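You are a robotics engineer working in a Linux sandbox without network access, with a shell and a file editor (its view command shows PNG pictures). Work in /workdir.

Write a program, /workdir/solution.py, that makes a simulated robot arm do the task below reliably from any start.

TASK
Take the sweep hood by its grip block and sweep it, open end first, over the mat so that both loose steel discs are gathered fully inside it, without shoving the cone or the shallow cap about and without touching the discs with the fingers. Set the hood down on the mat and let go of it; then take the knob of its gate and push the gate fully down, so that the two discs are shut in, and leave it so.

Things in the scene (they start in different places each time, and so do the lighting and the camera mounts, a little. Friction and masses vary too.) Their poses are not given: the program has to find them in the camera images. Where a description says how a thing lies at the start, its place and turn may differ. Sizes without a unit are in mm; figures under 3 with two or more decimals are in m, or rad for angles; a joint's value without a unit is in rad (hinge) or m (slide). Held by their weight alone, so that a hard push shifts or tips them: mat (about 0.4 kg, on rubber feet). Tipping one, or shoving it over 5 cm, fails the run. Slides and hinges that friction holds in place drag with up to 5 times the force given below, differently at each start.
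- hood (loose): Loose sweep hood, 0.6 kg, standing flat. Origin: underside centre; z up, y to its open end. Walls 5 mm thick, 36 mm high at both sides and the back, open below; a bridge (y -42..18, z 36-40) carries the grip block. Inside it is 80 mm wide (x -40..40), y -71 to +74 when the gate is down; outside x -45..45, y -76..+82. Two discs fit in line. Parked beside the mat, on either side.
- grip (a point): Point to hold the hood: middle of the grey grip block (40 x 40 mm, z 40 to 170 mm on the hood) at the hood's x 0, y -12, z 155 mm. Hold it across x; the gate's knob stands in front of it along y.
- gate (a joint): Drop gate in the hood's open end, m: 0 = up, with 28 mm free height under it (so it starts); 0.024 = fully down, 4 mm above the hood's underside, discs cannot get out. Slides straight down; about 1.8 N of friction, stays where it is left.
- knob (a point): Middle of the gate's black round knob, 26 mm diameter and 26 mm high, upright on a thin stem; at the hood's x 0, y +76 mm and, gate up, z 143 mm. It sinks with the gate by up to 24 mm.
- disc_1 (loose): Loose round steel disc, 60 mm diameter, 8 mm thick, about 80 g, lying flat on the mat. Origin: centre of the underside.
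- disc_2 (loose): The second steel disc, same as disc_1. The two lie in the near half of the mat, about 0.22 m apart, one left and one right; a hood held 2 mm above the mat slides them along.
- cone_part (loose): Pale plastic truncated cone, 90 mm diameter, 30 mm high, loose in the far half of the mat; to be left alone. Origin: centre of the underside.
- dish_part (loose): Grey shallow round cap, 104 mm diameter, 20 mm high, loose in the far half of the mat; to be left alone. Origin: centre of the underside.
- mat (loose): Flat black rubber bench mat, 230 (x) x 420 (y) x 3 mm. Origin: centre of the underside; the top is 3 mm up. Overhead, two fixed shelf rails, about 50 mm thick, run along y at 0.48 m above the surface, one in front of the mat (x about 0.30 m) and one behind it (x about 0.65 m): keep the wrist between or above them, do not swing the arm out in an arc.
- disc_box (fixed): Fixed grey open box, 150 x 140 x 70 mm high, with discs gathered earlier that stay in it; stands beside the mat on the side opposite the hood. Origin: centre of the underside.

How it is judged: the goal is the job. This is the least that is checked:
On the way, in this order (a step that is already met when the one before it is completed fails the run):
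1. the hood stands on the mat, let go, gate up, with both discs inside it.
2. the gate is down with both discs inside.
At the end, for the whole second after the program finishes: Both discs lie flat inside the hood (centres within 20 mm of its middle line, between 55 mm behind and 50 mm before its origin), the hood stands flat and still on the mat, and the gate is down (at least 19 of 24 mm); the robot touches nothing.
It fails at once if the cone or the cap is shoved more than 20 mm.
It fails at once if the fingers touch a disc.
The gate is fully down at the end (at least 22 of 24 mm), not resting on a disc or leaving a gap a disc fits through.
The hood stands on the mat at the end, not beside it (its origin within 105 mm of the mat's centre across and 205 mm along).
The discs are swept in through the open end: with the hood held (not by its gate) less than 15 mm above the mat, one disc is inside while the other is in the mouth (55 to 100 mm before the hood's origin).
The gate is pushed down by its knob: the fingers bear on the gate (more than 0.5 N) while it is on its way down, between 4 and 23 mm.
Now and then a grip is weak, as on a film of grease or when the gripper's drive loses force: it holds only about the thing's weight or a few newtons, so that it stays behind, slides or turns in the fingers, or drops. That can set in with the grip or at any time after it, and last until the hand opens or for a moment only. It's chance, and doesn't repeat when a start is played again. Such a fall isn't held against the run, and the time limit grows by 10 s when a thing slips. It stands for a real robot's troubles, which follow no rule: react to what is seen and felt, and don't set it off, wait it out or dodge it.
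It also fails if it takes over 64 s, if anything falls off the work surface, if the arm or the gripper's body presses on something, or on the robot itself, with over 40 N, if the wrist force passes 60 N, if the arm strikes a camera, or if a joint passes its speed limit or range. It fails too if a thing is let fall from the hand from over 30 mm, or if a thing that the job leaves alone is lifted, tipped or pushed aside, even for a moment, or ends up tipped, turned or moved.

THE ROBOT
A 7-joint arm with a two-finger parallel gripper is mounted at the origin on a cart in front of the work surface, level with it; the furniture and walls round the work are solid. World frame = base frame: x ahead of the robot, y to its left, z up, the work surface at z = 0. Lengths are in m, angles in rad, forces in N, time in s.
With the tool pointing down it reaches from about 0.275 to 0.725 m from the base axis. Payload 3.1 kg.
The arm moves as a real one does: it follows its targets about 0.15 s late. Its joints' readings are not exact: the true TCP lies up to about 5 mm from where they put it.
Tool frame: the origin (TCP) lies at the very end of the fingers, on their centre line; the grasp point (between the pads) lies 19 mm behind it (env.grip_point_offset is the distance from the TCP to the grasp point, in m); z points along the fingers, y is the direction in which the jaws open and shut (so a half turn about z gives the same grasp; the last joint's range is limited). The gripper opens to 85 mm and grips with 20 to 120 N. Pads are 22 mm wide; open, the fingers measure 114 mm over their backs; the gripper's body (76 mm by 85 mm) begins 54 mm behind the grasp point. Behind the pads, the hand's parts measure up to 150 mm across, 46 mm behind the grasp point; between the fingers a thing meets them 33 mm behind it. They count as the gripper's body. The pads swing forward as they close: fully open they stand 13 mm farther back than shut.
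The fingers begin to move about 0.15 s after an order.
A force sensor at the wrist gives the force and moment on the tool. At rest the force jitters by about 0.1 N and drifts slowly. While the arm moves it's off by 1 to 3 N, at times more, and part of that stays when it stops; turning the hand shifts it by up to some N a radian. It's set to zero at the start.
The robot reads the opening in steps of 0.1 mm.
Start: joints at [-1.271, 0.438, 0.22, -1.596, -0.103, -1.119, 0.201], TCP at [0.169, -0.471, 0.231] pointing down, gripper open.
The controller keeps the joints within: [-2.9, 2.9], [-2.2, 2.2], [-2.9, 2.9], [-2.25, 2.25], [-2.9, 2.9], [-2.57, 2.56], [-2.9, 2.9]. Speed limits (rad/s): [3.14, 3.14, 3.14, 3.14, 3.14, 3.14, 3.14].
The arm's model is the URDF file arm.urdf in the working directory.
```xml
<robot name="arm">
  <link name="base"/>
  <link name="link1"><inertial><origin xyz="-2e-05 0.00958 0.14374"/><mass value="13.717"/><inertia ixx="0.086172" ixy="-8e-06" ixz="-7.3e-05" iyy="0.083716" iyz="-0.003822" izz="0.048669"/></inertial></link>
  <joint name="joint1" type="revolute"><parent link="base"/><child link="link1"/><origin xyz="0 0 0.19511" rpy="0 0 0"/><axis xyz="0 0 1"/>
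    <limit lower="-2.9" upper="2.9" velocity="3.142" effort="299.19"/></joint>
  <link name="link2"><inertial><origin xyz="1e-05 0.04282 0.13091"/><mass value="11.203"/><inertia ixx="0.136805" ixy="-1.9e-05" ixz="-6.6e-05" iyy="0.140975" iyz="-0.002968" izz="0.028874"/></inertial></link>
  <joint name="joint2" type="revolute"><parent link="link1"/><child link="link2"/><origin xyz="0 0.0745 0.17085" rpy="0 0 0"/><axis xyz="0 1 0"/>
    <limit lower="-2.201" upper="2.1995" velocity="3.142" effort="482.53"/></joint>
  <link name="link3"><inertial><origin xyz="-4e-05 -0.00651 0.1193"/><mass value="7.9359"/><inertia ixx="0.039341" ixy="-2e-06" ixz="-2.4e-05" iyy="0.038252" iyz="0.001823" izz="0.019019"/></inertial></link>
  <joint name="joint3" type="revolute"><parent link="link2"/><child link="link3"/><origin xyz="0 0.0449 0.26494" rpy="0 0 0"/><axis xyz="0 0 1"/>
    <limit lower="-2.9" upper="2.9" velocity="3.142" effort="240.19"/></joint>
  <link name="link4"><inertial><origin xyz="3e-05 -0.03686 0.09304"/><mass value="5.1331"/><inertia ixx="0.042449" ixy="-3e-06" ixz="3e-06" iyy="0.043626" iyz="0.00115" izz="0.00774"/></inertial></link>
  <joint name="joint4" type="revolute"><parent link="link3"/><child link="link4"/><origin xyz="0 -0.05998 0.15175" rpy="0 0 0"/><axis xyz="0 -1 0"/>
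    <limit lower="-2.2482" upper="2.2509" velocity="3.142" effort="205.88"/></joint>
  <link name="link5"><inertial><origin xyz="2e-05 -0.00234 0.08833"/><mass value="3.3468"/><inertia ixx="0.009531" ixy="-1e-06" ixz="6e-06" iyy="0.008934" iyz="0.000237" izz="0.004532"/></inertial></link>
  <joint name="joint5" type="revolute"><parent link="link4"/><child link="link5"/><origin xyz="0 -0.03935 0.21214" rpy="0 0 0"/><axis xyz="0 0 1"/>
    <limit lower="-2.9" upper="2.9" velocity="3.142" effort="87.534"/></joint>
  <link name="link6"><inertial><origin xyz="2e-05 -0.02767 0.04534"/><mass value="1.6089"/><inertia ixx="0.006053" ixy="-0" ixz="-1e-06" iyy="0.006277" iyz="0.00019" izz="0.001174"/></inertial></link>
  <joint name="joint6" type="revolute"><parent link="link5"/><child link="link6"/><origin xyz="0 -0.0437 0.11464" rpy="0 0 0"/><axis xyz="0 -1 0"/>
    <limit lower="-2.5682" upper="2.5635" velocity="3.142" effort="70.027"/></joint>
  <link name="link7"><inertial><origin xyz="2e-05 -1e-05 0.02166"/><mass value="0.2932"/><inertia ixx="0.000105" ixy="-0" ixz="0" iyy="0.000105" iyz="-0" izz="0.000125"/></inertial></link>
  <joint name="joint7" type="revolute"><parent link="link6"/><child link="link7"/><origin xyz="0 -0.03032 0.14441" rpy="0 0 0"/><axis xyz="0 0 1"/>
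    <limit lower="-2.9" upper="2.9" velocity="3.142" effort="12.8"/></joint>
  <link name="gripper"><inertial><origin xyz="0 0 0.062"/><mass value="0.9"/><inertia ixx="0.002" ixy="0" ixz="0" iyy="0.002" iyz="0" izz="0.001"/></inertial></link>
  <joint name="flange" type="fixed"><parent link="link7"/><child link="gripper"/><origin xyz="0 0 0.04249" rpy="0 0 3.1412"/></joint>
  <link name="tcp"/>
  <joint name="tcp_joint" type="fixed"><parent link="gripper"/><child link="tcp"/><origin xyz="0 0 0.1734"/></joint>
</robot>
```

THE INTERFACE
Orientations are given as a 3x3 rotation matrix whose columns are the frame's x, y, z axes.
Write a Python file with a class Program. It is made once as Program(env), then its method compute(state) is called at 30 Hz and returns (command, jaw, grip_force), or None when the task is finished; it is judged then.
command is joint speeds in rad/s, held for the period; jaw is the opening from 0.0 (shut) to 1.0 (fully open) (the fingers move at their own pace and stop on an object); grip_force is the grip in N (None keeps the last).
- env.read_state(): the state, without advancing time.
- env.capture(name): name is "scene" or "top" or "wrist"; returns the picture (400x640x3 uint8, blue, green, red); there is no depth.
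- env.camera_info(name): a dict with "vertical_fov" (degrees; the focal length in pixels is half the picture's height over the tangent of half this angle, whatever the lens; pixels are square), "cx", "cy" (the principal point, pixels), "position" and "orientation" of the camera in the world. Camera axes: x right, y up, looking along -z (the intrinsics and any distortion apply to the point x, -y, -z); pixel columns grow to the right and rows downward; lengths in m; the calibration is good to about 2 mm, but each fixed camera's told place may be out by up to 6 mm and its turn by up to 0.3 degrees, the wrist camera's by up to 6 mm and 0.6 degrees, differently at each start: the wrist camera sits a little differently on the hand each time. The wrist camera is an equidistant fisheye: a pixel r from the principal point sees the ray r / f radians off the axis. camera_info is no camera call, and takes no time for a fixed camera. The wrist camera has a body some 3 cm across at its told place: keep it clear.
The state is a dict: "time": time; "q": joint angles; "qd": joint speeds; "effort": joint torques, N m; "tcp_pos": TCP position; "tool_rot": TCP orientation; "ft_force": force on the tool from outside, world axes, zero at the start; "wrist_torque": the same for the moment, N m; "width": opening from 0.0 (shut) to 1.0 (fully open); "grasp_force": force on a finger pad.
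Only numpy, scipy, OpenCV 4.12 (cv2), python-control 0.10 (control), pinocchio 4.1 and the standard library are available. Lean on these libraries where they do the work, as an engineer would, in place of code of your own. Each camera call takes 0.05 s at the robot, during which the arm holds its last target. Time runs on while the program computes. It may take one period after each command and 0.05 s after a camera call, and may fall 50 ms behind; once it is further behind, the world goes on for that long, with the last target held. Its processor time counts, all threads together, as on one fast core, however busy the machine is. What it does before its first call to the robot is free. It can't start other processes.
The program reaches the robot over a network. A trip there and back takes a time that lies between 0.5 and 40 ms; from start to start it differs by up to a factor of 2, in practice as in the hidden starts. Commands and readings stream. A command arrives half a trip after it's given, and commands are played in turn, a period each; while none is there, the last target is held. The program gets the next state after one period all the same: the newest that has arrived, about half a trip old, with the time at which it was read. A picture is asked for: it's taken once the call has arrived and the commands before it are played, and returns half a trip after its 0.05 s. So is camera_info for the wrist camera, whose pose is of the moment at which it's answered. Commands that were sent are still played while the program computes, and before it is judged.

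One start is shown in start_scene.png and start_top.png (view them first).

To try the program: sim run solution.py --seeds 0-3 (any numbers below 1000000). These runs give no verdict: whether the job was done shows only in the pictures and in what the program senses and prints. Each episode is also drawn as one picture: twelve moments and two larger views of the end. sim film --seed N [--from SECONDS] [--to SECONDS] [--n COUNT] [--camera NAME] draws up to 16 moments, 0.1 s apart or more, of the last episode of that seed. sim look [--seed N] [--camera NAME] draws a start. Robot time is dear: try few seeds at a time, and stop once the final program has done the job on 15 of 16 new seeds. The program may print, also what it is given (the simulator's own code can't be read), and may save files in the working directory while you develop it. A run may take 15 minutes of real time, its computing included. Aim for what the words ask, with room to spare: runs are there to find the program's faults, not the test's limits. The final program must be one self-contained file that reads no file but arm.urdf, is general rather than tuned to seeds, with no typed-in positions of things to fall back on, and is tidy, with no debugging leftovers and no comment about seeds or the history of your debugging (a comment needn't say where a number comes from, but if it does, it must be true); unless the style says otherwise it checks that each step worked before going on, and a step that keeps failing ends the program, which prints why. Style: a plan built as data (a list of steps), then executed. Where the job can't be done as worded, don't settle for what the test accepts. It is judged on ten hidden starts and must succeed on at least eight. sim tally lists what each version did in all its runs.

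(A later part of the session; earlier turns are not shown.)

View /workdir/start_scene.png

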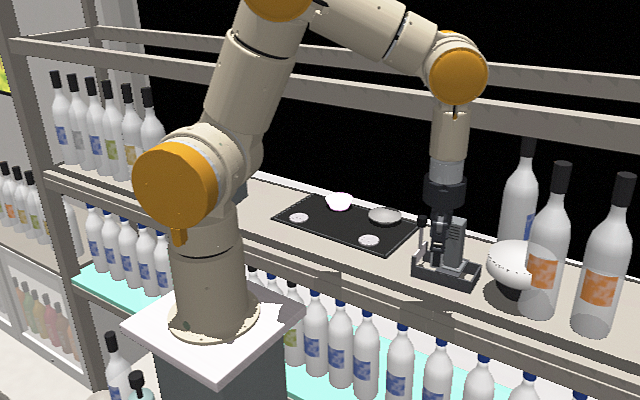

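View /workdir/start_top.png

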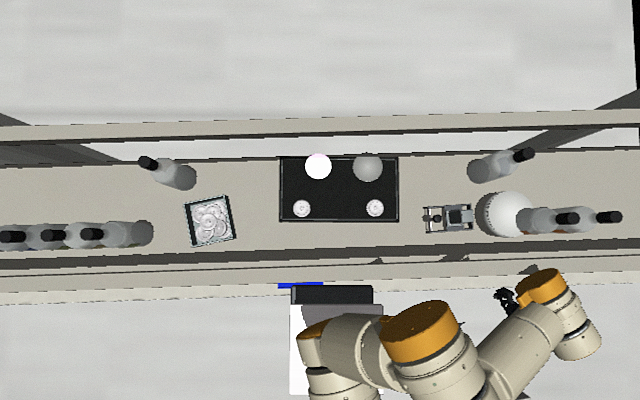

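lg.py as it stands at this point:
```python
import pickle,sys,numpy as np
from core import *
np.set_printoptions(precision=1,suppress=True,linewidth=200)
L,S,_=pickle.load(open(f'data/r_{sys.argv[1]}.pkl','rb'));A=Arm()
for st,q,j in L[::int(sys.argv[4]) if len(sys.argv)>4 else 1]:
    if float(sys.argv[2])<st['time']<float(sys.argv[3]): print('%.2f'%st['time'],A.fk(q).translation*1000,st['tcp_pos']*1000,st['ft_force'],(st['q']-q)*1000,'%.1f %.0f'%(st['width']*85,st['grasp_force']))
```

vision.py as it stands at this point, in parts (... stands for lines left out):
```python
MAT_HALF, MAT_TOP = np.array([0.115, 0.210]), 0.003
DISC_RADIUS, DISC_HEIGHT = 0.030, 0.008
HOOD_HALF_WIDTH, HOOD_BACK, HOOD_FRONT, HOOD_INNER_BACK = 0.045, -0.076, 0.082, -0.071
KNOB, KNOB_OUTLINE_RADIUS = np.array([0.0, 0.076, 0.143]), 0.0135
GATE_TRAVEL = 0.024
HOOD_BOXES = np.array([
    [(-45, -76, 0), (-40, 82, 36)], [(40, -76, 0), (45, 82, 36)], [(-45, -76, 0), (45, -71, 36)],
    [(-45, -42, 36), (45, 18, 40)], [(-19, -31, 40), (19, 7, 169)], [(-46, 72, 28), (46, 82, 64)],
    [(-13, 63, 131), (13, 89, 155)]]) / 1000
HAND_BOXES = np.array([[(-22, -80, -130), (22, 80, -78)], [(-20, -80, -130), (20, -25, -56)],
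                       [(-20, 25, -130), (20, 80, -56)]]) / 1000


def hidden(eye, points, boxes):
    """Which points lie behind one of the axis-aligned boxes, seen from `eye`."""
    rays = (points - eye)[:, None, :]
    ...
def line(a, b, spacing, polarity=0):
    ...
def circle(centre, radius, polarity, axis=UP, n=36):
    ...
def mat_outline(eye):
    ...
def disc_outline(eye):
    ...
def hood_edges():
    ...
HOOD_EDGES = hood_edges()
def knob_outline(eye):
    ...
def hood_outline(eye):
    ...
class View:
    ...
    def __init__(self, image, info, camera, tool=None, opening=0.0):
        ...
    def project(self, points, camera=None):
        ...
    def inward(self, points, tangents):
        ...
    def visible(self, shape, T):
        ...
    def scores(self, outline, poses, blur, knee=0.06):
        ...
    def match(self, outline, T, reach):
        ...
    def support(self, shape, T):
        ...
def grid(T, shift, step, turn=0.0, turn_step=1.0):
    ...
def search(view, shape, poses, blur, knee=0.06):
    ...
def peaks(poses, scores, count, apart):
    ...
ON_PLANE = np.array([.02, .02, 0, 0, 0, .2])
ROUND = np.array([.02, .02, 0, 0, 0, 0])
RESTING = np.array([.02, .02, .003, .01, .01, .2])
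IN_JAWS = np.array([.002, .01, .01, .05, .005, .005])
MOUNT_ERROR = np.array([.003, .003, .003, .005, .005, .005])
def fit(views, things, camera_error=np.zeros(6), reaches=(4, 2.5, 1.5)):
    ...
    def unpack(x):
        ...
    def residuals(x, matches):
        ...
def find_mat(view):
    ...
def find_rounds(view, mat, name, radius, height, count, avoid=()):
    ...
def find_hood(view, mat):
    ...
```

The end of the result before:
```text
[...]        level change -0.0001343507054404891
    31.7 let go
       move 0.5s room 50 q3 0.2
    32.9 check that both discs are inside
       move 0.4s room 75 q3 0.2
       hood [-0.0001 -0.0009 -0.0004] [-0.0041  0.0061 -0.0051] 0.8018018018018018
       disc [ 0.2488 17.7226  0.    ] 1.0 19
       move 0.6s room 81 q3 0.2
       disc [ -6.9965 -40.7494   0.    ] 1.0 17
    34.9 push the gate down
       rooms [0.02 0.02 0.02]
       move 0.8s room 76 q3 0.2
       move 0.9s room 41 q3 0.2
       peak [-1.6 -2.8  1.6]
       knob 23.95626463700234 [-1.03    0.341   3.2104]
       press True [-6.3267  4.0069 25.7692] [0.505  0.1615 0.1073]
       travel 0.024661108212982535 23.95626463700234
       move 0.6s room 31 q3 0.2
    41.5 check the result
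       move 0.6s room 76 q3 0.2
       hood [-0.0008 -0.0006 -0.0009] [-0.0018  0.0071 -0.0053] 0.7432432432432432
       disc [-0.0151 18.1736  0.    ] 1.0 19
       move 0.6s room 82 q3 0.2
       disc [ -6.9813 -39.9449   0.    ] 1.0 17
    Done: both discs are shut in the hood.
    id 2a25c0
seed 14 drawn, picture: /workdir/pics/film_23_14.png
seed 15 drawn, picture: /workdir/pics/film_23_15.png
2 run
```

```bash
cd /workdir; cat > z.py <<'E'
import pickle,sys,cv2,numpy as np
o=[]
for h,ts in (('32c93e',(11.9,15.1,18.0,26.1)),('2a25c0',(10.8,16.1,29.5,33.7))):
  L,S,_=pickle.load(open(f'data/r_{h}.pkl','rb'));r=[]
  for t in ts:
    im,st,m,ds=min(S,key=lambda s:abs(s[1]['time']-t))
    b=(255*(im/130).clip(0,1)**.8).astype(np.uint8)[20:360,200:390];b=cv2.resize(b,None,fx=2.6,fy=2.6,interpolation=cv2.INTER_CUBIC)
    for u in ds[0]: cv2.circle(b,tuple(np.round((u-(200,20)+.5)*2.6-.5).astype(int)),1,(0,0,255),-1)
    r.append(b)
  o.append(np.hstack(r))
cv2.imwrite('m.png',np.vstack(o))
E
python3 z.py; python3 lg.py 2a25c0 16.1 17.6;  python3 lg.py 2a25c0 30.3 31.5
```

View /workdir/m.png

```text
16.22 [ 458.9 -144.8  146. ] [ 458.8 -145.1  145.9] [-2.6 -2.8 -5.2] [-0.5  0.2 -0.1 -0.2 -0.2  0.2 -0.4] 38.6 93
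16.25 [ 458.9 -144.8  145.6] [ 458.8 -145.1  145.9] [-2.6 -2.8 -5.3] [-0.4 -0.4 -0.1  0.3  0.1 -0.8 -0.6] 38.6 93
16.28 [ 458.9 -144.8  145.2] [ 458.8 -145.   145.9] [-2.7 -2.9 -5.5] [-0.3 -1.  -0.1  0.8  0.4 -1.9 -0.8] 38.6 93
16.32 [ 458.9 -144.8  144.8] [ 458.8 -145.   145.9] [-2.6 -2.8 -5.3] [-0.3 -1.7 -0.1  1.2  0.6 -2.9 -1.1] 38.6 93
16.35 [ 458.9 -144.8  144.4] [ 458.8 -145.   145.9] [-2.6 -2.8 -5.3] [-0.2 -2.3 -0.1  1.6  0.9 -3.8 -1.3] 38.6 93
16.38 [ 458.9 -144.8  144. ] [ 458.9 -145.   145.8] [-2.7 -2.8 -5.2] [-0.2 -2.9 -0.1  1.9  1.1 -4.4 -1.5] 38.6 93
16.42 [ 458.9 -144.8  143.6] [ 459.  -144.9  145.7] [-2.7 -2.7 -5.4] [-0.2 -3.5 -0.1  2.1  1.4 -4.8 -1.5] 38.6 93
16.45 [ 458.9 -144.8  143.2] [ 459.1 -144.9  145.7] [-2.7 -2.8 -5.5] [-0.1 -4.1 -0.1  2.2  1.7 -5.  -1.4] 38.6 93
16.48 [ 458.9 -144.8  142.8] [ 459.2 -144.9  145.5] [-2.9 -2.9 -5.4] [-0.1 -4.7 -0.1  2.2  1.9 -5.2 -1.5] 38.6 93
16.52 [ 458.9 -144.8  142.4] [ 459.3 -144.8  145.4] [-3.  -2.7 -5.5] [-0.1 -5.4 -0.1  2.2  2.2 -5.3 -1.6] 38.6 93
16.55 [ 458.9 -144.8  142. ] [ 459.4 -144.8  145.3] [-2.8 -3.  -5.4] [-0.1 -6.  -0.1  2.2  2.5 -5.4 -1.6] 38.6 93
16.58 [ 458.9 -144.8  141.6] [ 459.5 -144.8  145.2] [-2.9 -3.  -5.3] [-0.1 -6.6 -0.1  2.2  2.7 -5.4 -1.6] 38.6 93
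16.62 [ 458.9 -144.8  141.2] [ 459.6 -144.7  145.1] [-2.9 -3.  -5.5] [-0.  -7.2 -0.1  2.2  3.  -5.5 -1.6] 38.6 93
16.65 [ 458.9 -144.8  140.8] [ 459.7 -144.7  145. ] [-2.7 -3.  -5.1] [-0.  -7.9 -0.1  2.2  3.3 -5.5 -1.6] 38.6 93
16.68 [ 458.9 -144.8  140.4] [ 459.8 -144.7  144.8] [-3.  -3.  -4.7] [-0.  -8.4 -0.1  2.3  3.5 -5.5 -1.6] 38.6 93
16.72 [ 458.9 -144.8  140. ] [ 460.  -144.6  144.5] [-2.5 -2.9 -4.3] [ 0.  -8.5 -0.1  2.4  3.8 -5.4 -1.6] 38.6 93
16.75 [ 458.9 -144.8  139.6] [ 459.9 -144.5  143.9] [-2.6 -2.8 -4.8] [ 0.  -8.  -0.1  2.5  4.1 -5.4 -1.7] 38.6 93
16.78 [ 458.9 -144.8  139.2] [ 459.7 -144.3  143.1] [-2.7 -2.8 -5.2] [ 0.  -7.4 -0.1  2.4  4.4 -5.4 -1.7] 38.6 93
16.82 [ 458.9 -144.8  138.8] [ 459.5 -144.2  142.3] [-2.5 -3.2 -4.8] [-0.  -6.7 -0.1  2.3  4.6 -5.5 -1.7] 38.6 93
16.85 [ 458.9 -144.8  138.4] [ 459.3 -144.2  141.6] [-2.4 -1.8 -0.6] [-0.  -6.  -0.   2.2  4.6 -5.5 -1.7] 38.6 93
16.88 [ 459.4 -144.2  140.7] [ 459.5 -144.3  141.5] [-4.4  0.6 10.1] [ 0.1 -1.2 -0.1  0.7  0.2 -1.6 -3.5] 38.6 95
16.92 [ 459.4 -144.2  140.7] [ 459.4 -144.3  141.4] [-5.8  1.6 17. ] [ 0.4 -1.  -0.2  0.5 -0.4 -1.4 -3. ] 38.6 95
16.95 [ 459.4 -144.2  140.7] [ 459.5 -144.4  141.3] [-7.4  2.9 24.9] [ 0.4 -0.7 -0.1  0.8 -0.7 -1.6 -2.7] 38.6 96
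16.98 [ 459.4 -144.2  140.7] [ 459.5 -144.4  141.3] [-6.9  3.2 22.7] [ 0.3 -0.7 -0.2  0.7 -0.6 -1.4 -2.7] 38.6 96
17.02 [ 459.4 -144.2  140.7] [ 459.5 -144.4  141.3] [-6.9  3.1 22.5] [ 0.4 -0.8 -0.2  0.7 -0.6 -1.5 -2.4] 38.6 96
17.05 [ 459.4 -144.2  140.7] [ 459.5 -144.4  141.3] [-7.2  2.9 23.3] [ 0.4 -0.7 -0.1  0.8 -0.7 -1.5 -2.1] 38.6 96
17.08 [ 459.4 -144.2  140.7] [ 459.5 -144.4  141.3] [-6.9  3.1 22.3] [ 0.4 -0.8 -0.2  0.7 -0.6 -1.5 -2. ] 38.6 96
17.12 [ 459.4 -144.2  140.7] [ 459.5 -144.4  141.3] [-7.   3.2 22.9] [ 0.4 -0.7 -0.2  0.7 -0.7 -1.5 -1.9] 38.6 96
17.15 [ 459.4 -144.2  140.7] [ 459.5 -144.4  141.3] [-7.   2.9 22.8] [ 0.4 -0.7 -0.2  0.7 -0.7 -1.5 -1.8] 38.6 96
17.18 [ 459.4 -144.2  140.7] [ 459.5 -144.4  141.3] [-6.9  3.1 22.3] [ 0.4 -0.8 -0.2  0.7 -0.7 -1.5 -1.8] 38.6 96
17.22 [ 459.4 -144.2  140.7] [ 459.5 -144.4  141.3] [-7.1  3.1 22.9] [ 0.4 -0.7 -0.2  0.7 -0.7 -1.5 -1.8] 38.6 96
17.25 [ 459.4 -144.2  140.7] [ 459.5 -144.4  141.3] [-7.   3.2 22.6] [ 0.4 -0.7 -0.2  0.7 -0.7 -1.5 -1.7] 38.6 96
17.28 [ 459.4 -144.2  140.7] [ 459.5 -144.4  141.3] [-7.   3.2 22.5] [ 0.4 -0.7 -0.2  0.7 -0.7 -1.5 -1.7] 38.6 96
17.32 [ 459.4 -144.2  140.7] [ 459.5 -144.4  141.3] [-7.   3.1 22.7] [ 0.4 -0.7 -0.2  0.7 -0.7 -1.5 -1.7] 38.6 96
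17.35 [ 459.4 -144.2  140.7] [ 459.5 -144.4  141.3] [-5.8  0.9 10. ] [ 0.4 -0.7 -0.2  0.6 -0.7 -1.1 -1.4] 39.1 54
17.38 [ 459.4 -144.2  140.7] [ 459.3 -144.5  140.6] [-3.7 -3.3  0.4] [ 0.2  0.4 -0.3  0.  -1.   0.1 -0.4] 43.3 0
17.42 [ 459.4 -144.2  140.7] [ 459.1 -144.7  140.2] [-3.1 -3.7 -0.5] [-0.3  1.1 -0.3 -0.2 -0.9  0.5 -0.3] 48.0 0
17.45 [ 459.4 -144.2  140.7] [ 459.2 -144.8  140.6] [-3.6 -3.5  0.4] [-0.3  0.4 -0.6 -0.1 -1.   0.4 -0.3] 53.0 0
17.48 [ 459.4 -144.2  140.7] [ 459.8 -144.7  141. ] [-2.4 -3.6  1. ] [ 0.1 -0.2 -0.4  0.4 -1.1  0.6 -0.4] 57.8 0
17.52 [ 459.4 -144.2  140.7] [ 459.9 -144.4  140.8] [-2.  -3.   0.3] [ 0.3  0.1 -0.1  0.4 -1.   0.6 -0.4] 62.6 0
17.55 [ 459.4 -144.2  140.7] [ 459.3 -144.4  140.4] [-2.9 -2.7 -0.5] [ 0.1  0.7 -0.2 -0.2 -0.9  0.4 -0.4] 67.4 0
17.58 [ 459.4 -144.2  140.7] [ 459.2 -144.8  140.5] [-2.7 -3.5  0. ] [-0.3  0.6 -0.5 -0.1 -1.   0.4 -0.3] 72.0 0
30.33 [498.6  72.9 147.5] [498.5  73.  147.4] [-2.6 -3.5 -4.9] [ 0.4  0.1 -0.2 -0.3  0.   0.2  0. ] 38.5 91
30.37 [498.6  72.9 147.3] [498.5  73.  147.4] [-2.8 -3.6 -4.9] [ 0.4 -0.2 -0.2  0.   0.2 -0.4 -0.2] 38.5 91
30.40 [498.6  72.9 147. ] [498.5  73.  147.4] [-2.8 -3.5 -4.8] [ 0.4 -0.5 -0.2  0.3  0.3 -1.  -0.4] 38.5 91
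30.43 [498.6  72.9 146.8] [498.5  73.  147.4] [-2.7 -3.6 -4.8] [ 0.4 -0.9 -0.2  0.6  0.4 -1.5 -0.5] 38.5 91
30.47 [498.6  72.9 146.6] [498.5  73.  147.4] [-2.6 -3.5 -4.9] [ 0.4 -1.2 -0.2  0.8  0.6 -2.1 -0.7] 38.5 91
30.50 [498.6  72.9 146.3] [498.5  73.  147.4] [-2.8 -3.4 -4.9] [ 0.4 -1.6 -0.2  1.1  0.7 -2.7 -0.8] 38.5 91
30.53 [498.6  72.9 146.1] [498.5  73.  147.4] [-2.8 -3.5 -4.7] [ 0.4 -1.9 -0.2  1.4  0.8 -3.3 -0.9] 38.5 91
30.57 [498.6  72.9 145.9] [498.5  72.9 147.3] [-2.7 -3.7 -4.7] [ 0.4 -2.  -0.2  1.7  0.6 -3.9 -1. ] 38.5 91
30.60 [498.6  72.9 145.6] [498.6  72.9 147.1] [-2.4 -3.3 -4.5] [ 0.4 -1.9 -0.1  2.1  0.4 -4.3 -1.1] 38.5 91
30.63 [498.6  72.9 145.4] [498.4  72.9 146.8] [-2.7 -3.3 -4.8] [ 0.4 -1.7 -0.1  2.3  0.5 -5.  -1.2] 38.5 91
30.67 [498.6  72.9 145.2] [498.3  72.9 146.6] [-2.9 -3.3 -4.7] [ 0.4 -1.6 -0.1  2.5  0.6 -5.6 -1.3] 38.5 91
30.70 [498.6  72.9 144.9] [498.2  72.9 146.4] [-2.7 -3.3 -5. ] [ 0.4 -1.6 -0.1  2.8  0.7 -6.2 -1.4] 38.5 91
30.73 [498.6  72.9 144.7] [498.2  72.9 146.2] [-2.5 -3.  -4.7] [ 0.5 -1.5 -0.1  3.1  0.9 -6.7 -1.6] 38.5 91
30.77 [498.6  72.9 144.5] [498.1  72.9 146.1] [-2.8 -3.1 -4.6] [ 0.5 -1.5 -0.1  3.3  1.  -7.3 -1.7] 38.5 91
30.80 [498.6  72.9 144.2] [498.2  72.9 145.9] [-3.3 -3.1 -5. ] [ 0.5 -1.5 -0.1  3.5  1.1 -7.1 -1.8] 38.5 91
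30.83 [498.6  72.9 144. ] [498.7  72.9 145.7] [-2.7 -3.6 -5.4] [ 0.4 -1.5 -0.1  3.8  0.7 -6.4 -1.9] 38.5 91
30.87 [498.6  72.9 143.8] [499.2  72.9 145.6] [-2.5 -3.8 -4.9] [ 0.4 -1.5 -0.1  4.2  0.3 -5.7 -2. ] 38.5 91
30.90 [498.6  72.9 143.5] [499.5  73.  145.5] [-2.5 -3.9 -4.4] [ 0.4 -1.6 -0.2  4.4  0.2 -5.2 -2.1] 38.5 91
30.93 [498.6  72.9 143.3] [499.7  73.  145.3] [-2.7 -4.  -4.5] [ 0.4 -1.6 -0.2  4.6  0.2 -5.1 -2.2] 38.5 91
30.97 [498.6  72.9 143.1] [499.8  73.1 145.1] [-2.6 -4.2 -4.5] [ 0.4 -1.6 -0.2  4.8  0.2 -4.9 -2.3] 38.5 91
31.00 [498.6  72.9 142.8] [499.9  73.1 144.9] [-2.3 -3.9 -4.6] [ 0.4 -1.7 -0.2  4.6  0.3 -4.5 -2.5] 38.5 91
31.03 [498.6  72.9 142.6] [499.8  73.1 144.6] [-3.7 -2.1  1.7] [ 0.4 -1.8 -0.2  4.2  0.4 -4.2 -2.7] 38.5 92
31.07 [499.8  73.6 144.3] [499.8  73.3 144.5] [-3.4 -1.7  2.3] [ 0.2 -0.2 -0.2  0.2 -0.7 -0.6 -0.3] 38.5 92
31.10 [499.8  73.6 144.3] [499.8  73.5 144.4] [-3.9 -0.9  5.5] [ 0.3 -0.3 -0.2 -0.3 -0.7 -0.  -0. ] 38.5 92
31.13 [499.8  73.6 144.3] [499.8  73.5 144.4] [-5.   0.  10.3] [ 0.3 -0.3 -0.2 -0.5 -0.6  0.3 -0. ] 38.5 93
31.17 [499.8  73.6 144.3] [499.8  73.5 144.4] [-5.1 -0.2  9. ] [ 0.3 -0.3 -0.2 -0.5 -0.6  0.3  0. ] 38.5 93
31.20 [499.8  73.6 144.3] [499.8  73.5 144.4] [-5.  -0.1  9.8] [ 0.3 -0.3 -0.2 -0.5 -0.6  0.3  0. ] 38.5 93
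31.23 [499.8  73.6 144.3] [499.8  73.5 144.4] [-5.  -0.1  9.7] [ 0.3 -0.3 -0.2 -0.5 -0.7  0.3  0. ] 38.5 93
31.27 [499.8  73.6 144.3] [499.8  73.5 144.4] [-4.9 -0.1  9.4] [ 0.3 -0.3 -0.2 -0.5 -0.6  0.3  0. ] 38.5 93
31.30 [499.8  73.6 144.3] [499.8  73.5 144.4] [-4.8 -0.1  9.7] [ 0.3 -0.3 -0.2 -0.5 -0.6  0.3 -0. ] 38.5 93
31.33 [499.8  73.6 144.3] [499.8  73.5 144.4] [-5.1 -0.   9.7] [ 0.3 -0.3 -0.2 -0.5 -0.6  0.3  0. ] 38.5 93
31.37 [499.8  73.6 144.3] [499.8  73.5 144.4] [-5.1 -0.1  9.7] [ 0.3 -0.3 -0.2 -0.5 -0.6  0.3  0. ] 38.5 93
31.40 [499.8  73.6 144.3] [499.8  73.5 144.4] [-5.1 -0.1  9.7] [ 0.3 -0.3 -0.2 -0.5 -0.6  0.3  0. ] 38.5 93
31.43 [499.8  73.6 144.3] [499.8  73.5 144.4] [-5.  -0.   9.4] [ 0.3 -0.3 -0.2 -0.5 -0.6  0.3  0. ] 38.5 93
31.47 [499.8  73.6 144.3] [499.8  73.5 144.4] [-5.  -0.1  9.5] [ 0.3 -0.3 -0.2 -0.5 -0.7  0.3  0. ] 38.5 93
```

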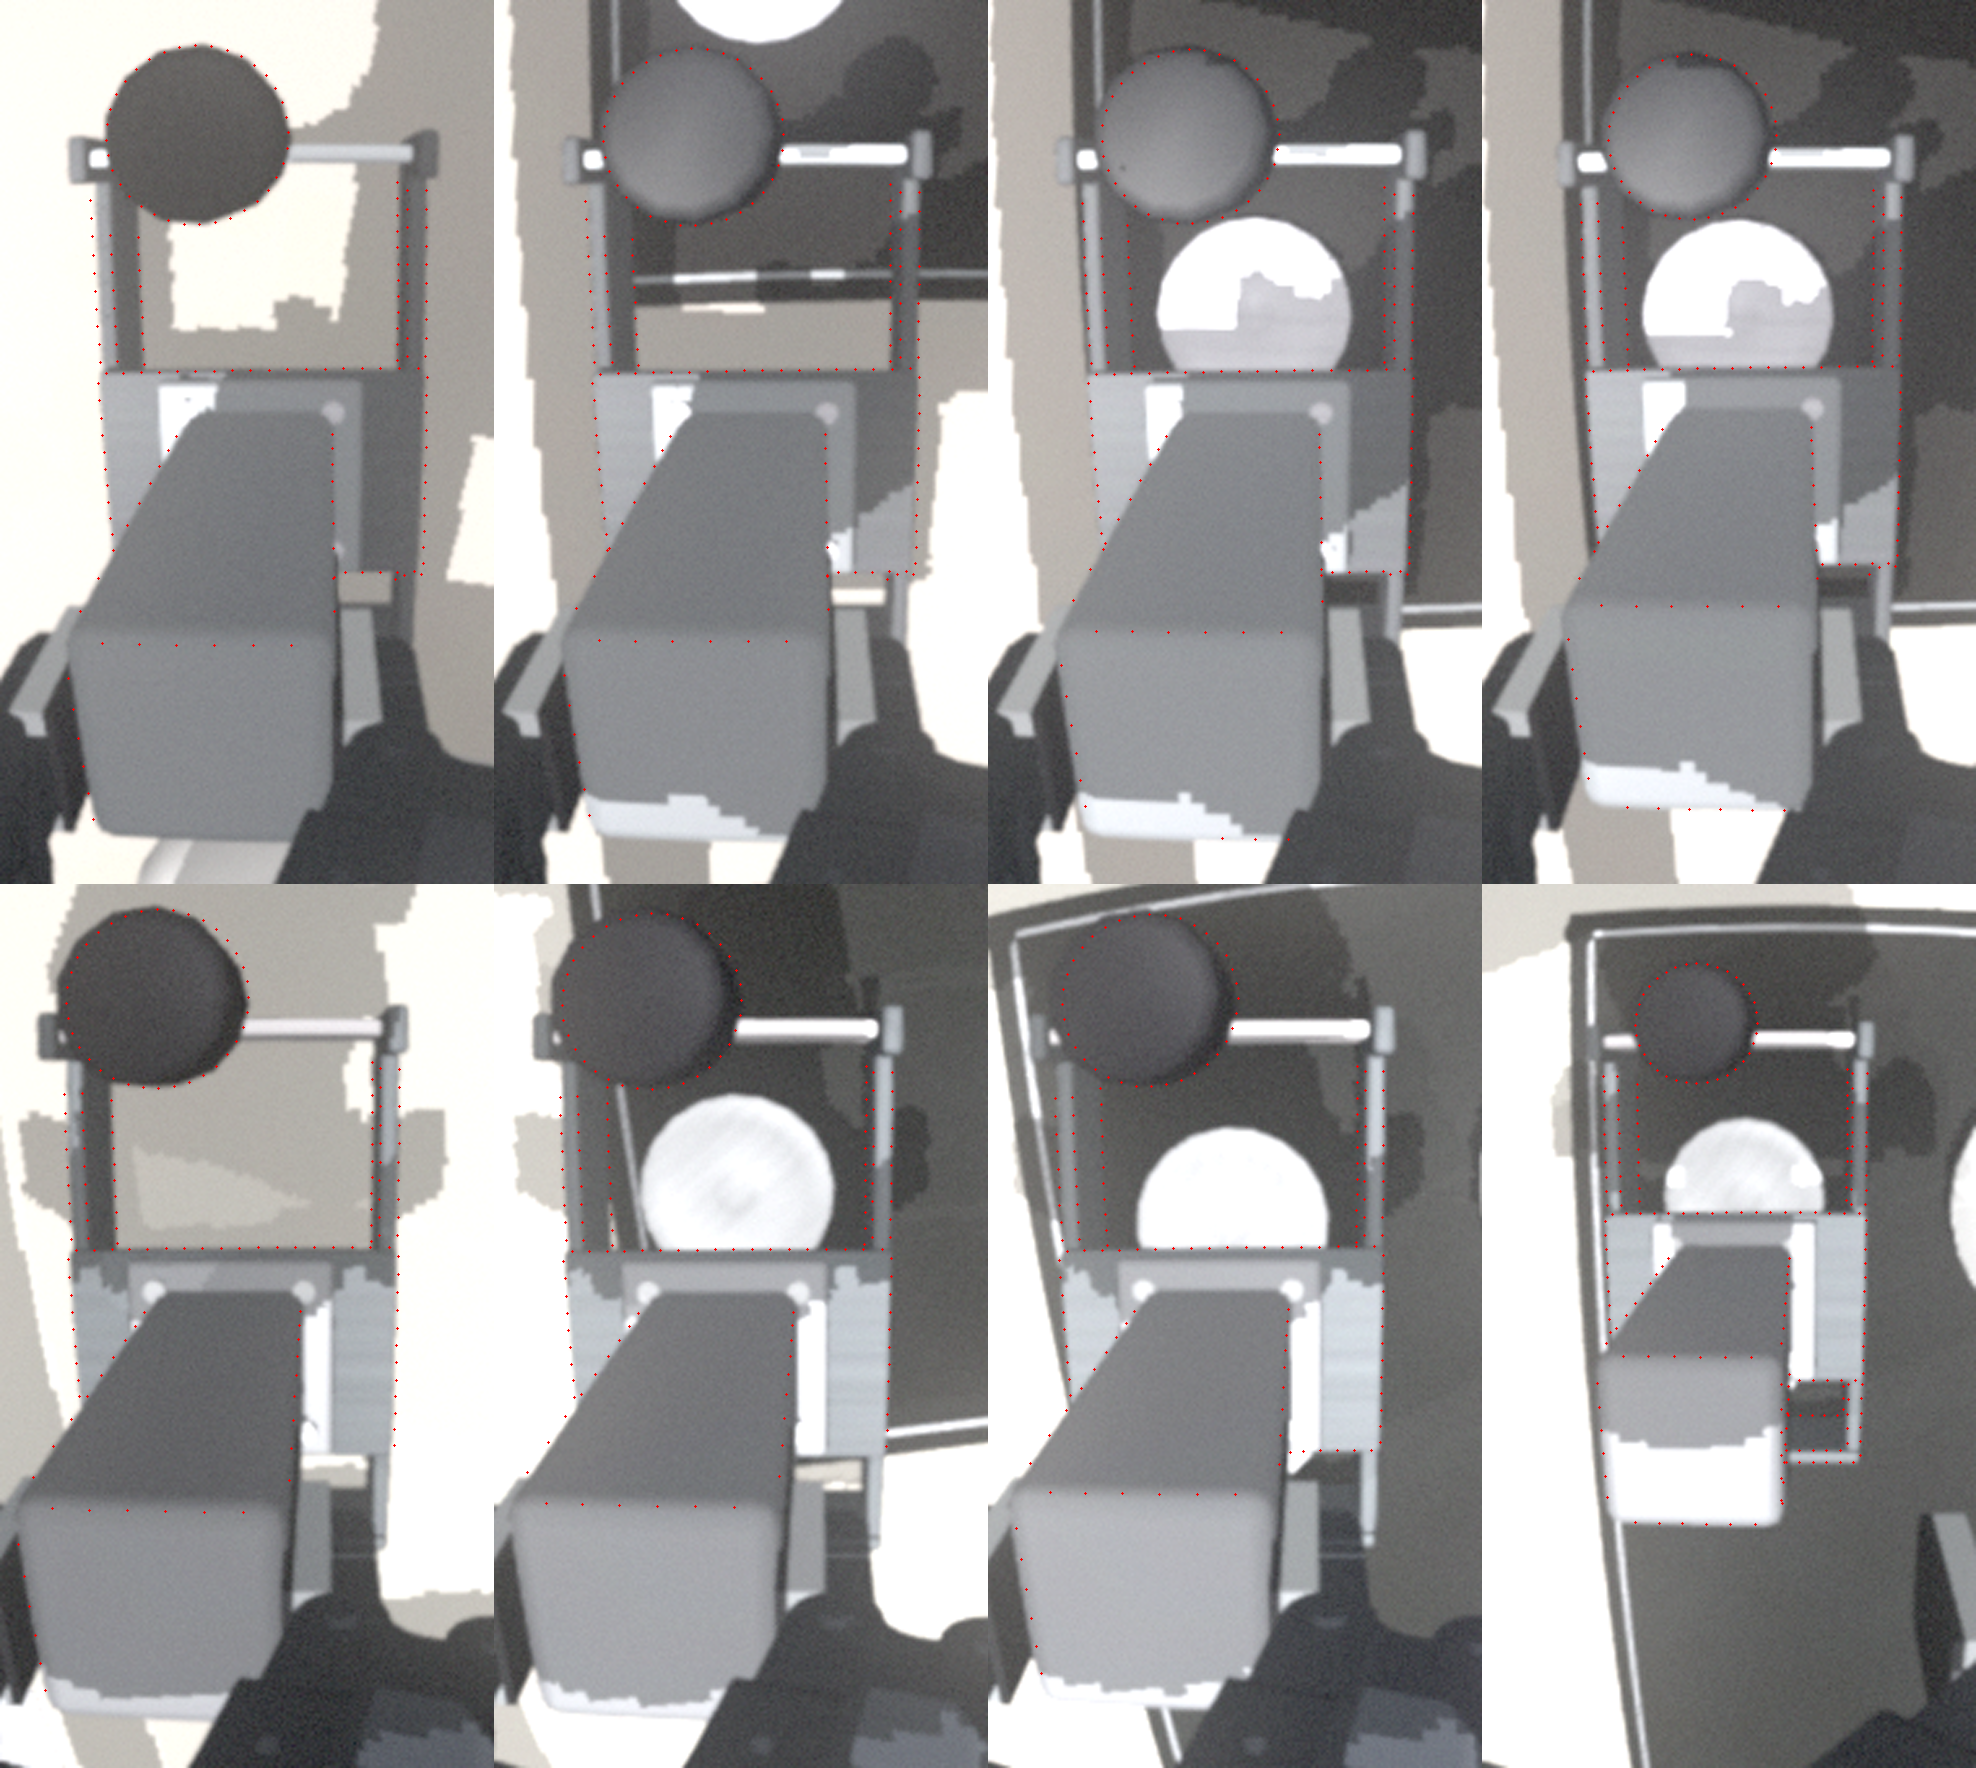

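```bash
cd /workdir; sed -i 's/(22, 80, -78)/(22, 80, -88)/' vision.py; cat > t4.py <<'E'
exec(open('core.py').read()+open('vision.py').read())
import pickle,sys
np.set_printoptions(precision=1,suppress=True,linewidth=200)
A=Arm();GRIP = pose((0, -0.012, 0.138)) * TOOL_DOWN
def mk(knob,dens,front=True,r=19.3):
    edges = []
    for s in (-1, 1):
        for x, back in ((45 * s, -76), (40 * s, -71)):
            edges += [((x, back, 36), (x, -42, 36),5), ((x, 18, 36), (x, 68, 36),5), ((x, back, 0), (x, 70, 0),8),
                      ((0, back, 36), (x, back, 36),5), ((0, back, 0), (x, back, 0),5)]
        edges += [((45 * s, -42, 40), (45 * s, 18, 40),4), ((-45, 30 * s - 12, 40), (45, 30 * s - 12, 40),3),
                  ((r * s, -28, 150+r), (r * s, 4, 150+r),dens)]
        if front or s<0: edges+=[((-16, r * s - 12, 150+r), (16, r * s - 12, 150+r),dens*(2 if s>0 else 1))]
        edges += [((r * s, y, 60), (r * s, y, 165),8) for y in (-12-r, -12+r)]
    E=np.vstack([line(np.array(a) / 1000, np.array(b) / 1000, d/1000) for a, b,d in edges])
    def f(eye):
        o=E[~hidden(eye,E[:,:3],HOOD_BOXES)]
        return np.vstack([o,knob_outline(eye)[::knob]]) if knob else o
    return f
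V={'old':hood_outline,'k3':mk(3,2),'k0':mk(0,2),'k0nf':mk(0,2,False),'k3nf':mk(3,2,False)}
for h in sys.argv[1:]:
    L,S,info=pickle.load(open(f'data/r_{h}.pkl','rb'));print(h,list(V))
    for im,st,m,ds in S:
        if st['width']>.6: print();continue
        T=A.fk(st['q']);o=[]
        for sh in V.values():
            v=View(im,info,T*pin.SE3(m),T,st['width']*.085)
            H=fit([v],[(sh,T*GRIP.inverse(),IN_JAWS)],reaches=(6,3,1.5))[0][0];d=GRIP*T.inverse()*H
            o.append('%5.1f %5.1f %5.1f %.2f'%(d.translation[1]*1e3,d.translation[2]*1e3,pin.log3(d.rotation)[0]*1e3,v.support(sh,H)))
        print('%.1f'%st['time'],' | '.join(o))
E
python3 t4.py dded3d 32c93e 2a25c0 | cat -s
```

```text
dded3d ['old', 'k3', 'k0', 'k0nf', 'k3nf']

10.5  -1.1   1.1  -7.6 0.95 |  -1.2   0.9  -7.7 0.91 |  -1.2   1.2 -10.3 0.97 |  -1.2   1.0  -9.2 0.96 |  -1.2   1.1  -9.3 0.92
11.4  -1.5 -12.4  -2.7 0.97 |   1.2  -5.2  26.7 0.64 |   0.5 -12.7  46.2 0.78 |   2.8  -7.7  77.3 0.64 |  -1.3 -12.4   4.3 0.83
11.5  -1.4 -12.2  -1.6 0.96 |   1.2  -4.6  23.9 0.62 |   0.5 -12.9  45.9 0.78 |  -0.5 -13.0  25.3 0.84 |   0.9  -5.3  19.9 0.61

16.7  -0.3   0.5  -6.7 0.95 |  -0.6   0.2 -10.5 0.89 |  -0.6   0.2 -10.1 0.94 |  -0.6  -0.0  -8.2 0.94 |  -0.6   0.0  -8.2 0.90
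17.5  -0.5   0.7  -7.4 0.90 |  -0.6   0.2 -10.4 0.88 |  -0.6  -0.0  -8.5 0.93 |  -0.6  -0.2  -7.6 0.92 |  -0.5  -0.3  -6.1 0.87
19.0  -0.4   0.7  -6.5 0.96 |  -0.5  -0.2  -5.9 0.90 |  -0.5  -0.1  -5.8 0.96 |  -0.5  -0.1  -6.0 0.97 |  -0.5  -0.1  -6.8 0.92
22.0   0.2   1.6   1.1 0.80 |  -0.6  -0.4  -5.2 0.81 |  -0.6  -0.4  -5.7 0.85 |  -0.6  -0.4  -5.7 0.89 |  -0.6  -0.4  -5.2 0.84
22.8  -0.4   0.1  -6.5 0.78 |  -0.4  -0.2  -5.5 0.85 |  -0.3  -0.2  -4.8 0.90 |  -0.3  -0.2  -4.8 0.94 |  -0.4  -0.2  -5.5 0.89
24.6  -0.6  -0.2  -5.8 0.81 |  -0.6  -0.2  -7.0 0.83 |  -0.6  -0.4  -5.7 0.87 |  -0.6  -0.4  -5.7 0.92 |  -0.6  -0.2  -7.0 0.87
26.2   0.4   0.4  -2.4 0.82 |   0.5  -0.2   1.2 0.84 |   0.4  -0.1  -0.0 0.90 |   0.4  -0.1  -0.0 0.94 |   0.5  -0.2   1.2 0.88
26.9   1.2   1.8   5.8 0.82 |   0.5  -0.3   2.4 0.85 |   0.5  -0.0   0.3 0.89 |   0.5  -0.0   0.3 0.93 |   0.5  -0.3   2.4 0.89
27.8  -0.2   0.1  -3.7 0.84 |  -0.3  -0.1  -4.4 0.82 |  -0.3  -0.1  -4.3 0.87 |  -0.3  -0.1  -4.3 0.92 |  -0.3  -0.1  -4.4 0.86
28.5   0.4   2.0  -0.7 0.84 |  -0.3  -0.3  -3.2 0.83 |  -0.3  -0.2  -4.2 0.88 |  -0.3  -0.2  -4.2 0.92 |  -0.3  -0.3  -3.2 0.87
29.5   0.9   2.2   2.5 0.86 |   0.2  -0.1  -1.7 0.85 |   0.2  -0.1  -1.4 0.89 |   0.2  -0.1  -1.4 0.93 |   0.2  -0.1  -1.7 0.89
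30.3   0.5   0.3  -1.0 0.83 |   0.4  -0.2   0.4 0.87 |   0.4  -0.2   0.1 0.91 |   0.4  -0.2   0.1 0.95 |   0.4  -0.2   0.4 0.90
34.5  -0.7   0.2  -8.0 0.85 |  -0.8  -0.2  -6.9 0.83 |  -0.8  -0.2  -7.3 0.87 |  -0.8  -0.2  -7.3 0.91 |  -0.8  -0.2  -6.9 0.87
35.3  -0.4   2.1  -6.2 0.87 |  -0.9   0.4 -11.0 0.88 |  -0.8   0.2  -9.6 0.90 |  -0.8   0.2  -9.6 0.95 |  -0.9   0.4 -11.0 0.92
36.4   0.8   2.9   2.6 0.87 |  -0.0   0.7  -7.4 0.87 |   0.0   0.3  -4.4 0.90 |   0.0   0.3  -4.4 0.95 |  -0.0   0.7  -7.4 0.91

32c93e ['old', 'k3', 'k0', 'k0nf', 'k3nf']

11.9   0.4   2.9   6.1 0.91 |  -0.0   1.5  -0.9 0.89 |   0.0   1.6  -1.1 0.91 |   0.1   1.4   0.8 0.95 |  -0.1   1.0   1.8 0.93
13.2  -0.3   1.5  -0.3 0.89 |  -0.3   1.4  -2.6 0.87 |  -0.3   1.5  -2.7 0.92 |  -0.2   1.2  -0.0 0.95 |  -0.3   1.1  -0.3 0.91
15.1  -0.5   0.9  -0.3 0.78 |  -0.5   1.0  -1.6 0.84 |  -0.5   1.2  -3.0 0.86 |  -0.5   1.0  -1.9 0.88 |  -0.5   0.9  -0.9 0.84
16.2  -0.4   1.1   0.1 0.82 |  -0.3   1.3  -1.8 0.87 |  -0.3   2.0  -7.0 0.90 |  -0.4   2.3  -9.1 0.90 |  -0.5   0.9  -0.4 0.83
18.0  -0.9   0.5  -3.4 0.85 |  -0.8   0.3  -0.0 0.89 |  -0.8   0.2   0.3 0.88 |  -0.7  -0.2   4.2 0.91 |  -0.7  -0.1   3.8 0.89
18.1  -0.6   0.4   0.6 0.80 |  -0.7   0.2   1.4 0.83 |  -0.7   0.2   0.5 0.86 |  -0.7  -0.1   4.2 0.90 |  -0.7   0.1   2.3 0.85

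23.6  -0.4  -1.9  -1.6 0.85 |  -0.3  -1.6  -4.2 0.88 |  -0.2  -1.8  -2.5 0.94 |  -0.3  -2.6   3.5 0.89 |  -0.3  -2.4   1.9 0.87
24.7  -0.7  -2.2  -3.7 0.83 |  -0.4  -1.8  -2.7 0.90 |  -0.3  -1.9  -2.5 0.95 |  -0.3  -2.6   2.1 0.90 |  -0.4  -2.4   0.4 0.85
26.1   2.1   4.0  25.0 0.67 |   2.3   3.7  29.4 0.67 |  -1.0  -6.3   2.3 0.84 |  -1.0  -6.3   2.3 0.88 |   2.3   3.7  29.4 0.69
26.1  -1.4  -5.8  -7.4 0.83 |  -1.5  -6.9  -8.4 0.94 |  -1.0  -6.4   1.2 0.85 |  -1.0  -6.4   1.2 0.89 |  -1.5  -7.0  -7.5 0.94

31.2  -0.6  -2.3  -2.1 0.78 |  -0.3  -1.8  -2.1 0.92 |  -0.3  -2.1  -0.5 0.88 |  -0.2  -1.9   0.2 0.98 |  -0.1  -2.1   1.7 0.93
32.4  -1.0  -2.0  -6.6 0.84 |  -0.7  -2.3  -3.3 0.85 |  -0.5  -1.8  -4.0 0.97 |  -0.6  -2.4  -0.4 0.95 |  -0.6  -2.4  -0.3 0.88
33.8  -0.9  -2.5  -3.3 0.85 |  -0.9  -3.0  -0.8 0.85 |  -0.9  -3.2   0.2 0.89 |  -0.8  -3.3   1.8 0.91 |  -0.8  -3.2   2.1 0.89
35.5  -1.0  -1.9  -6.6 0.86 |  -1.0  -2.4  -4.6 0.88 |  -1.0  -2.3  -4.9 0.89 |  -0.9  -2.5  -2.8 0.91 |  -0.9  -2.0  -5.3 0.94
36.5  -0.8  -2.0  -5.4 0.85 |  -0.9  -2.4  -3.0 0.83 |  -0.8  -2.4  -3.0 0.88 |  -0.8  -2.6  -1.3 0.89 |  -0.8  -2.5  -1.7 0.86
39.5  -1.2  -2.0  -6.9 0.80 |  -1.0  -1.7  -7.4 0.92 |  -1.0  -1.7  -7.0 0.99 |  -1.0  -2.4  -1.9 0.97 |  -1.1  -2.6  -1.3 0.93
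40.2  -1.0  -1.5  -8.1 0.79 |  -0.9  -1.7  -6.9 0.93 |  -0.9  -1.7  -6.4 0.98 |  -0.9  -2.3  -2.7 0.97 |  -1.0  -2.3  -3.1 0.93
41.6  -1.2  -1.6  -8.9 0.79 |  -1.3  -2.1  -5.6 0.93 |  -1.2  -2.1  -5.5 0.94 |  -1.3  -2.4  -4.7 0.92 |  -1.3  -2.3  -5.1 0.87

2a25c0 ['old', 'k3', 'k0', 'k0nf', 'k3nf']

10.8  -0.1   2.0   0.9 0.84 |  -0.0   2.2  -0.6 0.83 |  -0.1   2.8  -5.6 0.84 |   0.4   2.2   8.9 0.86 |   0.0   1.9   1.6 0.86
12.1  -0.3   2.0  -0.4 0.82 |  -0.2   2.1  -1.0 0.84 |  -0.6   1.9  -9.0 0.90 |  -0.8   1.9 -13.5 0.90 |  -0.2   1.9   0.1 0.85
13.3  -0.4   1.9  -0.8 0.82 |  -0.3   2.2  -3.1 0.83 |  -0.4   2.6  -7.0 0.89 |  -0.2   1.8   0.8 0.89 |  -0.2   1.5   2.1 0.84
14.3  -0.3   1.8   0.3 0.83 |  -0.2   1.9  -0.1 0.85 |  -0.2   1.9   0.3 0.90 |  -0.3   1.9  -1.1 0.90 |  -0.2   1.8   0.7 0.86
16.1  -0.6   0.9   2.6 0.76 |  -0.8   1.1   0.1 0.83 |  -0.8   1.1   0.5 0.88 |  -0.7   0.7   2.5 0.82 |  -0.7   0.8   3.6 0.81
16.2  -0.7   1.4  -1.3 0.74 |  -0.9   1.2  -0.8 0.82 |  -0.8   1.1  -0.4 0.84 |  -0.8   0.9   1.5 0.84 |  -0.7   1.2   0.4 0.84

21.6  -0.7  -1.9   0.0 0.74 |  -0.6  -1.2  -2.7 0.84 |  -0.6  -1.6  -1.6 0.85 |  -0.6  -1.9   1.2 0.85 |  -0.6  -1.6  -0.2 0.83
22.7  -0.7  -1.7  -1.3 0.75 |  -0.7  -1.6  -1.6 0.81 |  -0.8  -1.7  -2.5 0.83 |  -0.7  -2.1   1.4 0.84 |  -0.6  -1.9   1.3 0.83
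23.4  -0.7  -1.8  -0.0 0.75 |  -0.5  -1.3  -2.1 0.85 |  -0.6  -1.6  -1.4 0.84 |  -0.5  -1.9   1.3 0.85 |  -0.5  -1.6  -0.0 0.84
25.2  -0.8  -1.8  -1.4 0.75 |  -0.7  -1.5  -2.9 0.83 |  -0.7  -1.6  -1.8 0.85 |  -0.7  -1.9   0.7 0.85 |  -0.7  -1.9   0.3 0.84
26.4  -0.7  -2.1   1.2 0.76 |  -0.7  -1.4  -2.2 0.85 |  -0.7  -1.7  -0.9 0.87 |  -0.7  -2.0   1.0 0.89 |  -0.7  -2.0   0.0 0.84
29.5  -0.9  -1.4  -4.9 0.75 |  -1.0  -1.7  -4.2 0.80 |  -1.0  -1.7  -4.0 0.85 |  -1.0  -2.0  -1.7 0.83 |  -1.0  -1.7  -3.1 0.80
30.3  -0.8  -1.4  -4.2 0.75 |  -0.9  -1.6  -3.5 0.83 |  -0.9  -1.7  -2.5 0.85 |  -0.8  -1.9  -1.3 0.84 |  -0.8  -1.6  -2.8 0.82
31.7  -1.7  -1.3 -10.5 0.75 |  -1.5  -1.5  -8.3 0.84 |  -1.5  -0.5 -12.9 0.85 |  -1.7   1.2 -25.0 0.85 |  -1.5  -1.7  -6.1 0.82
```

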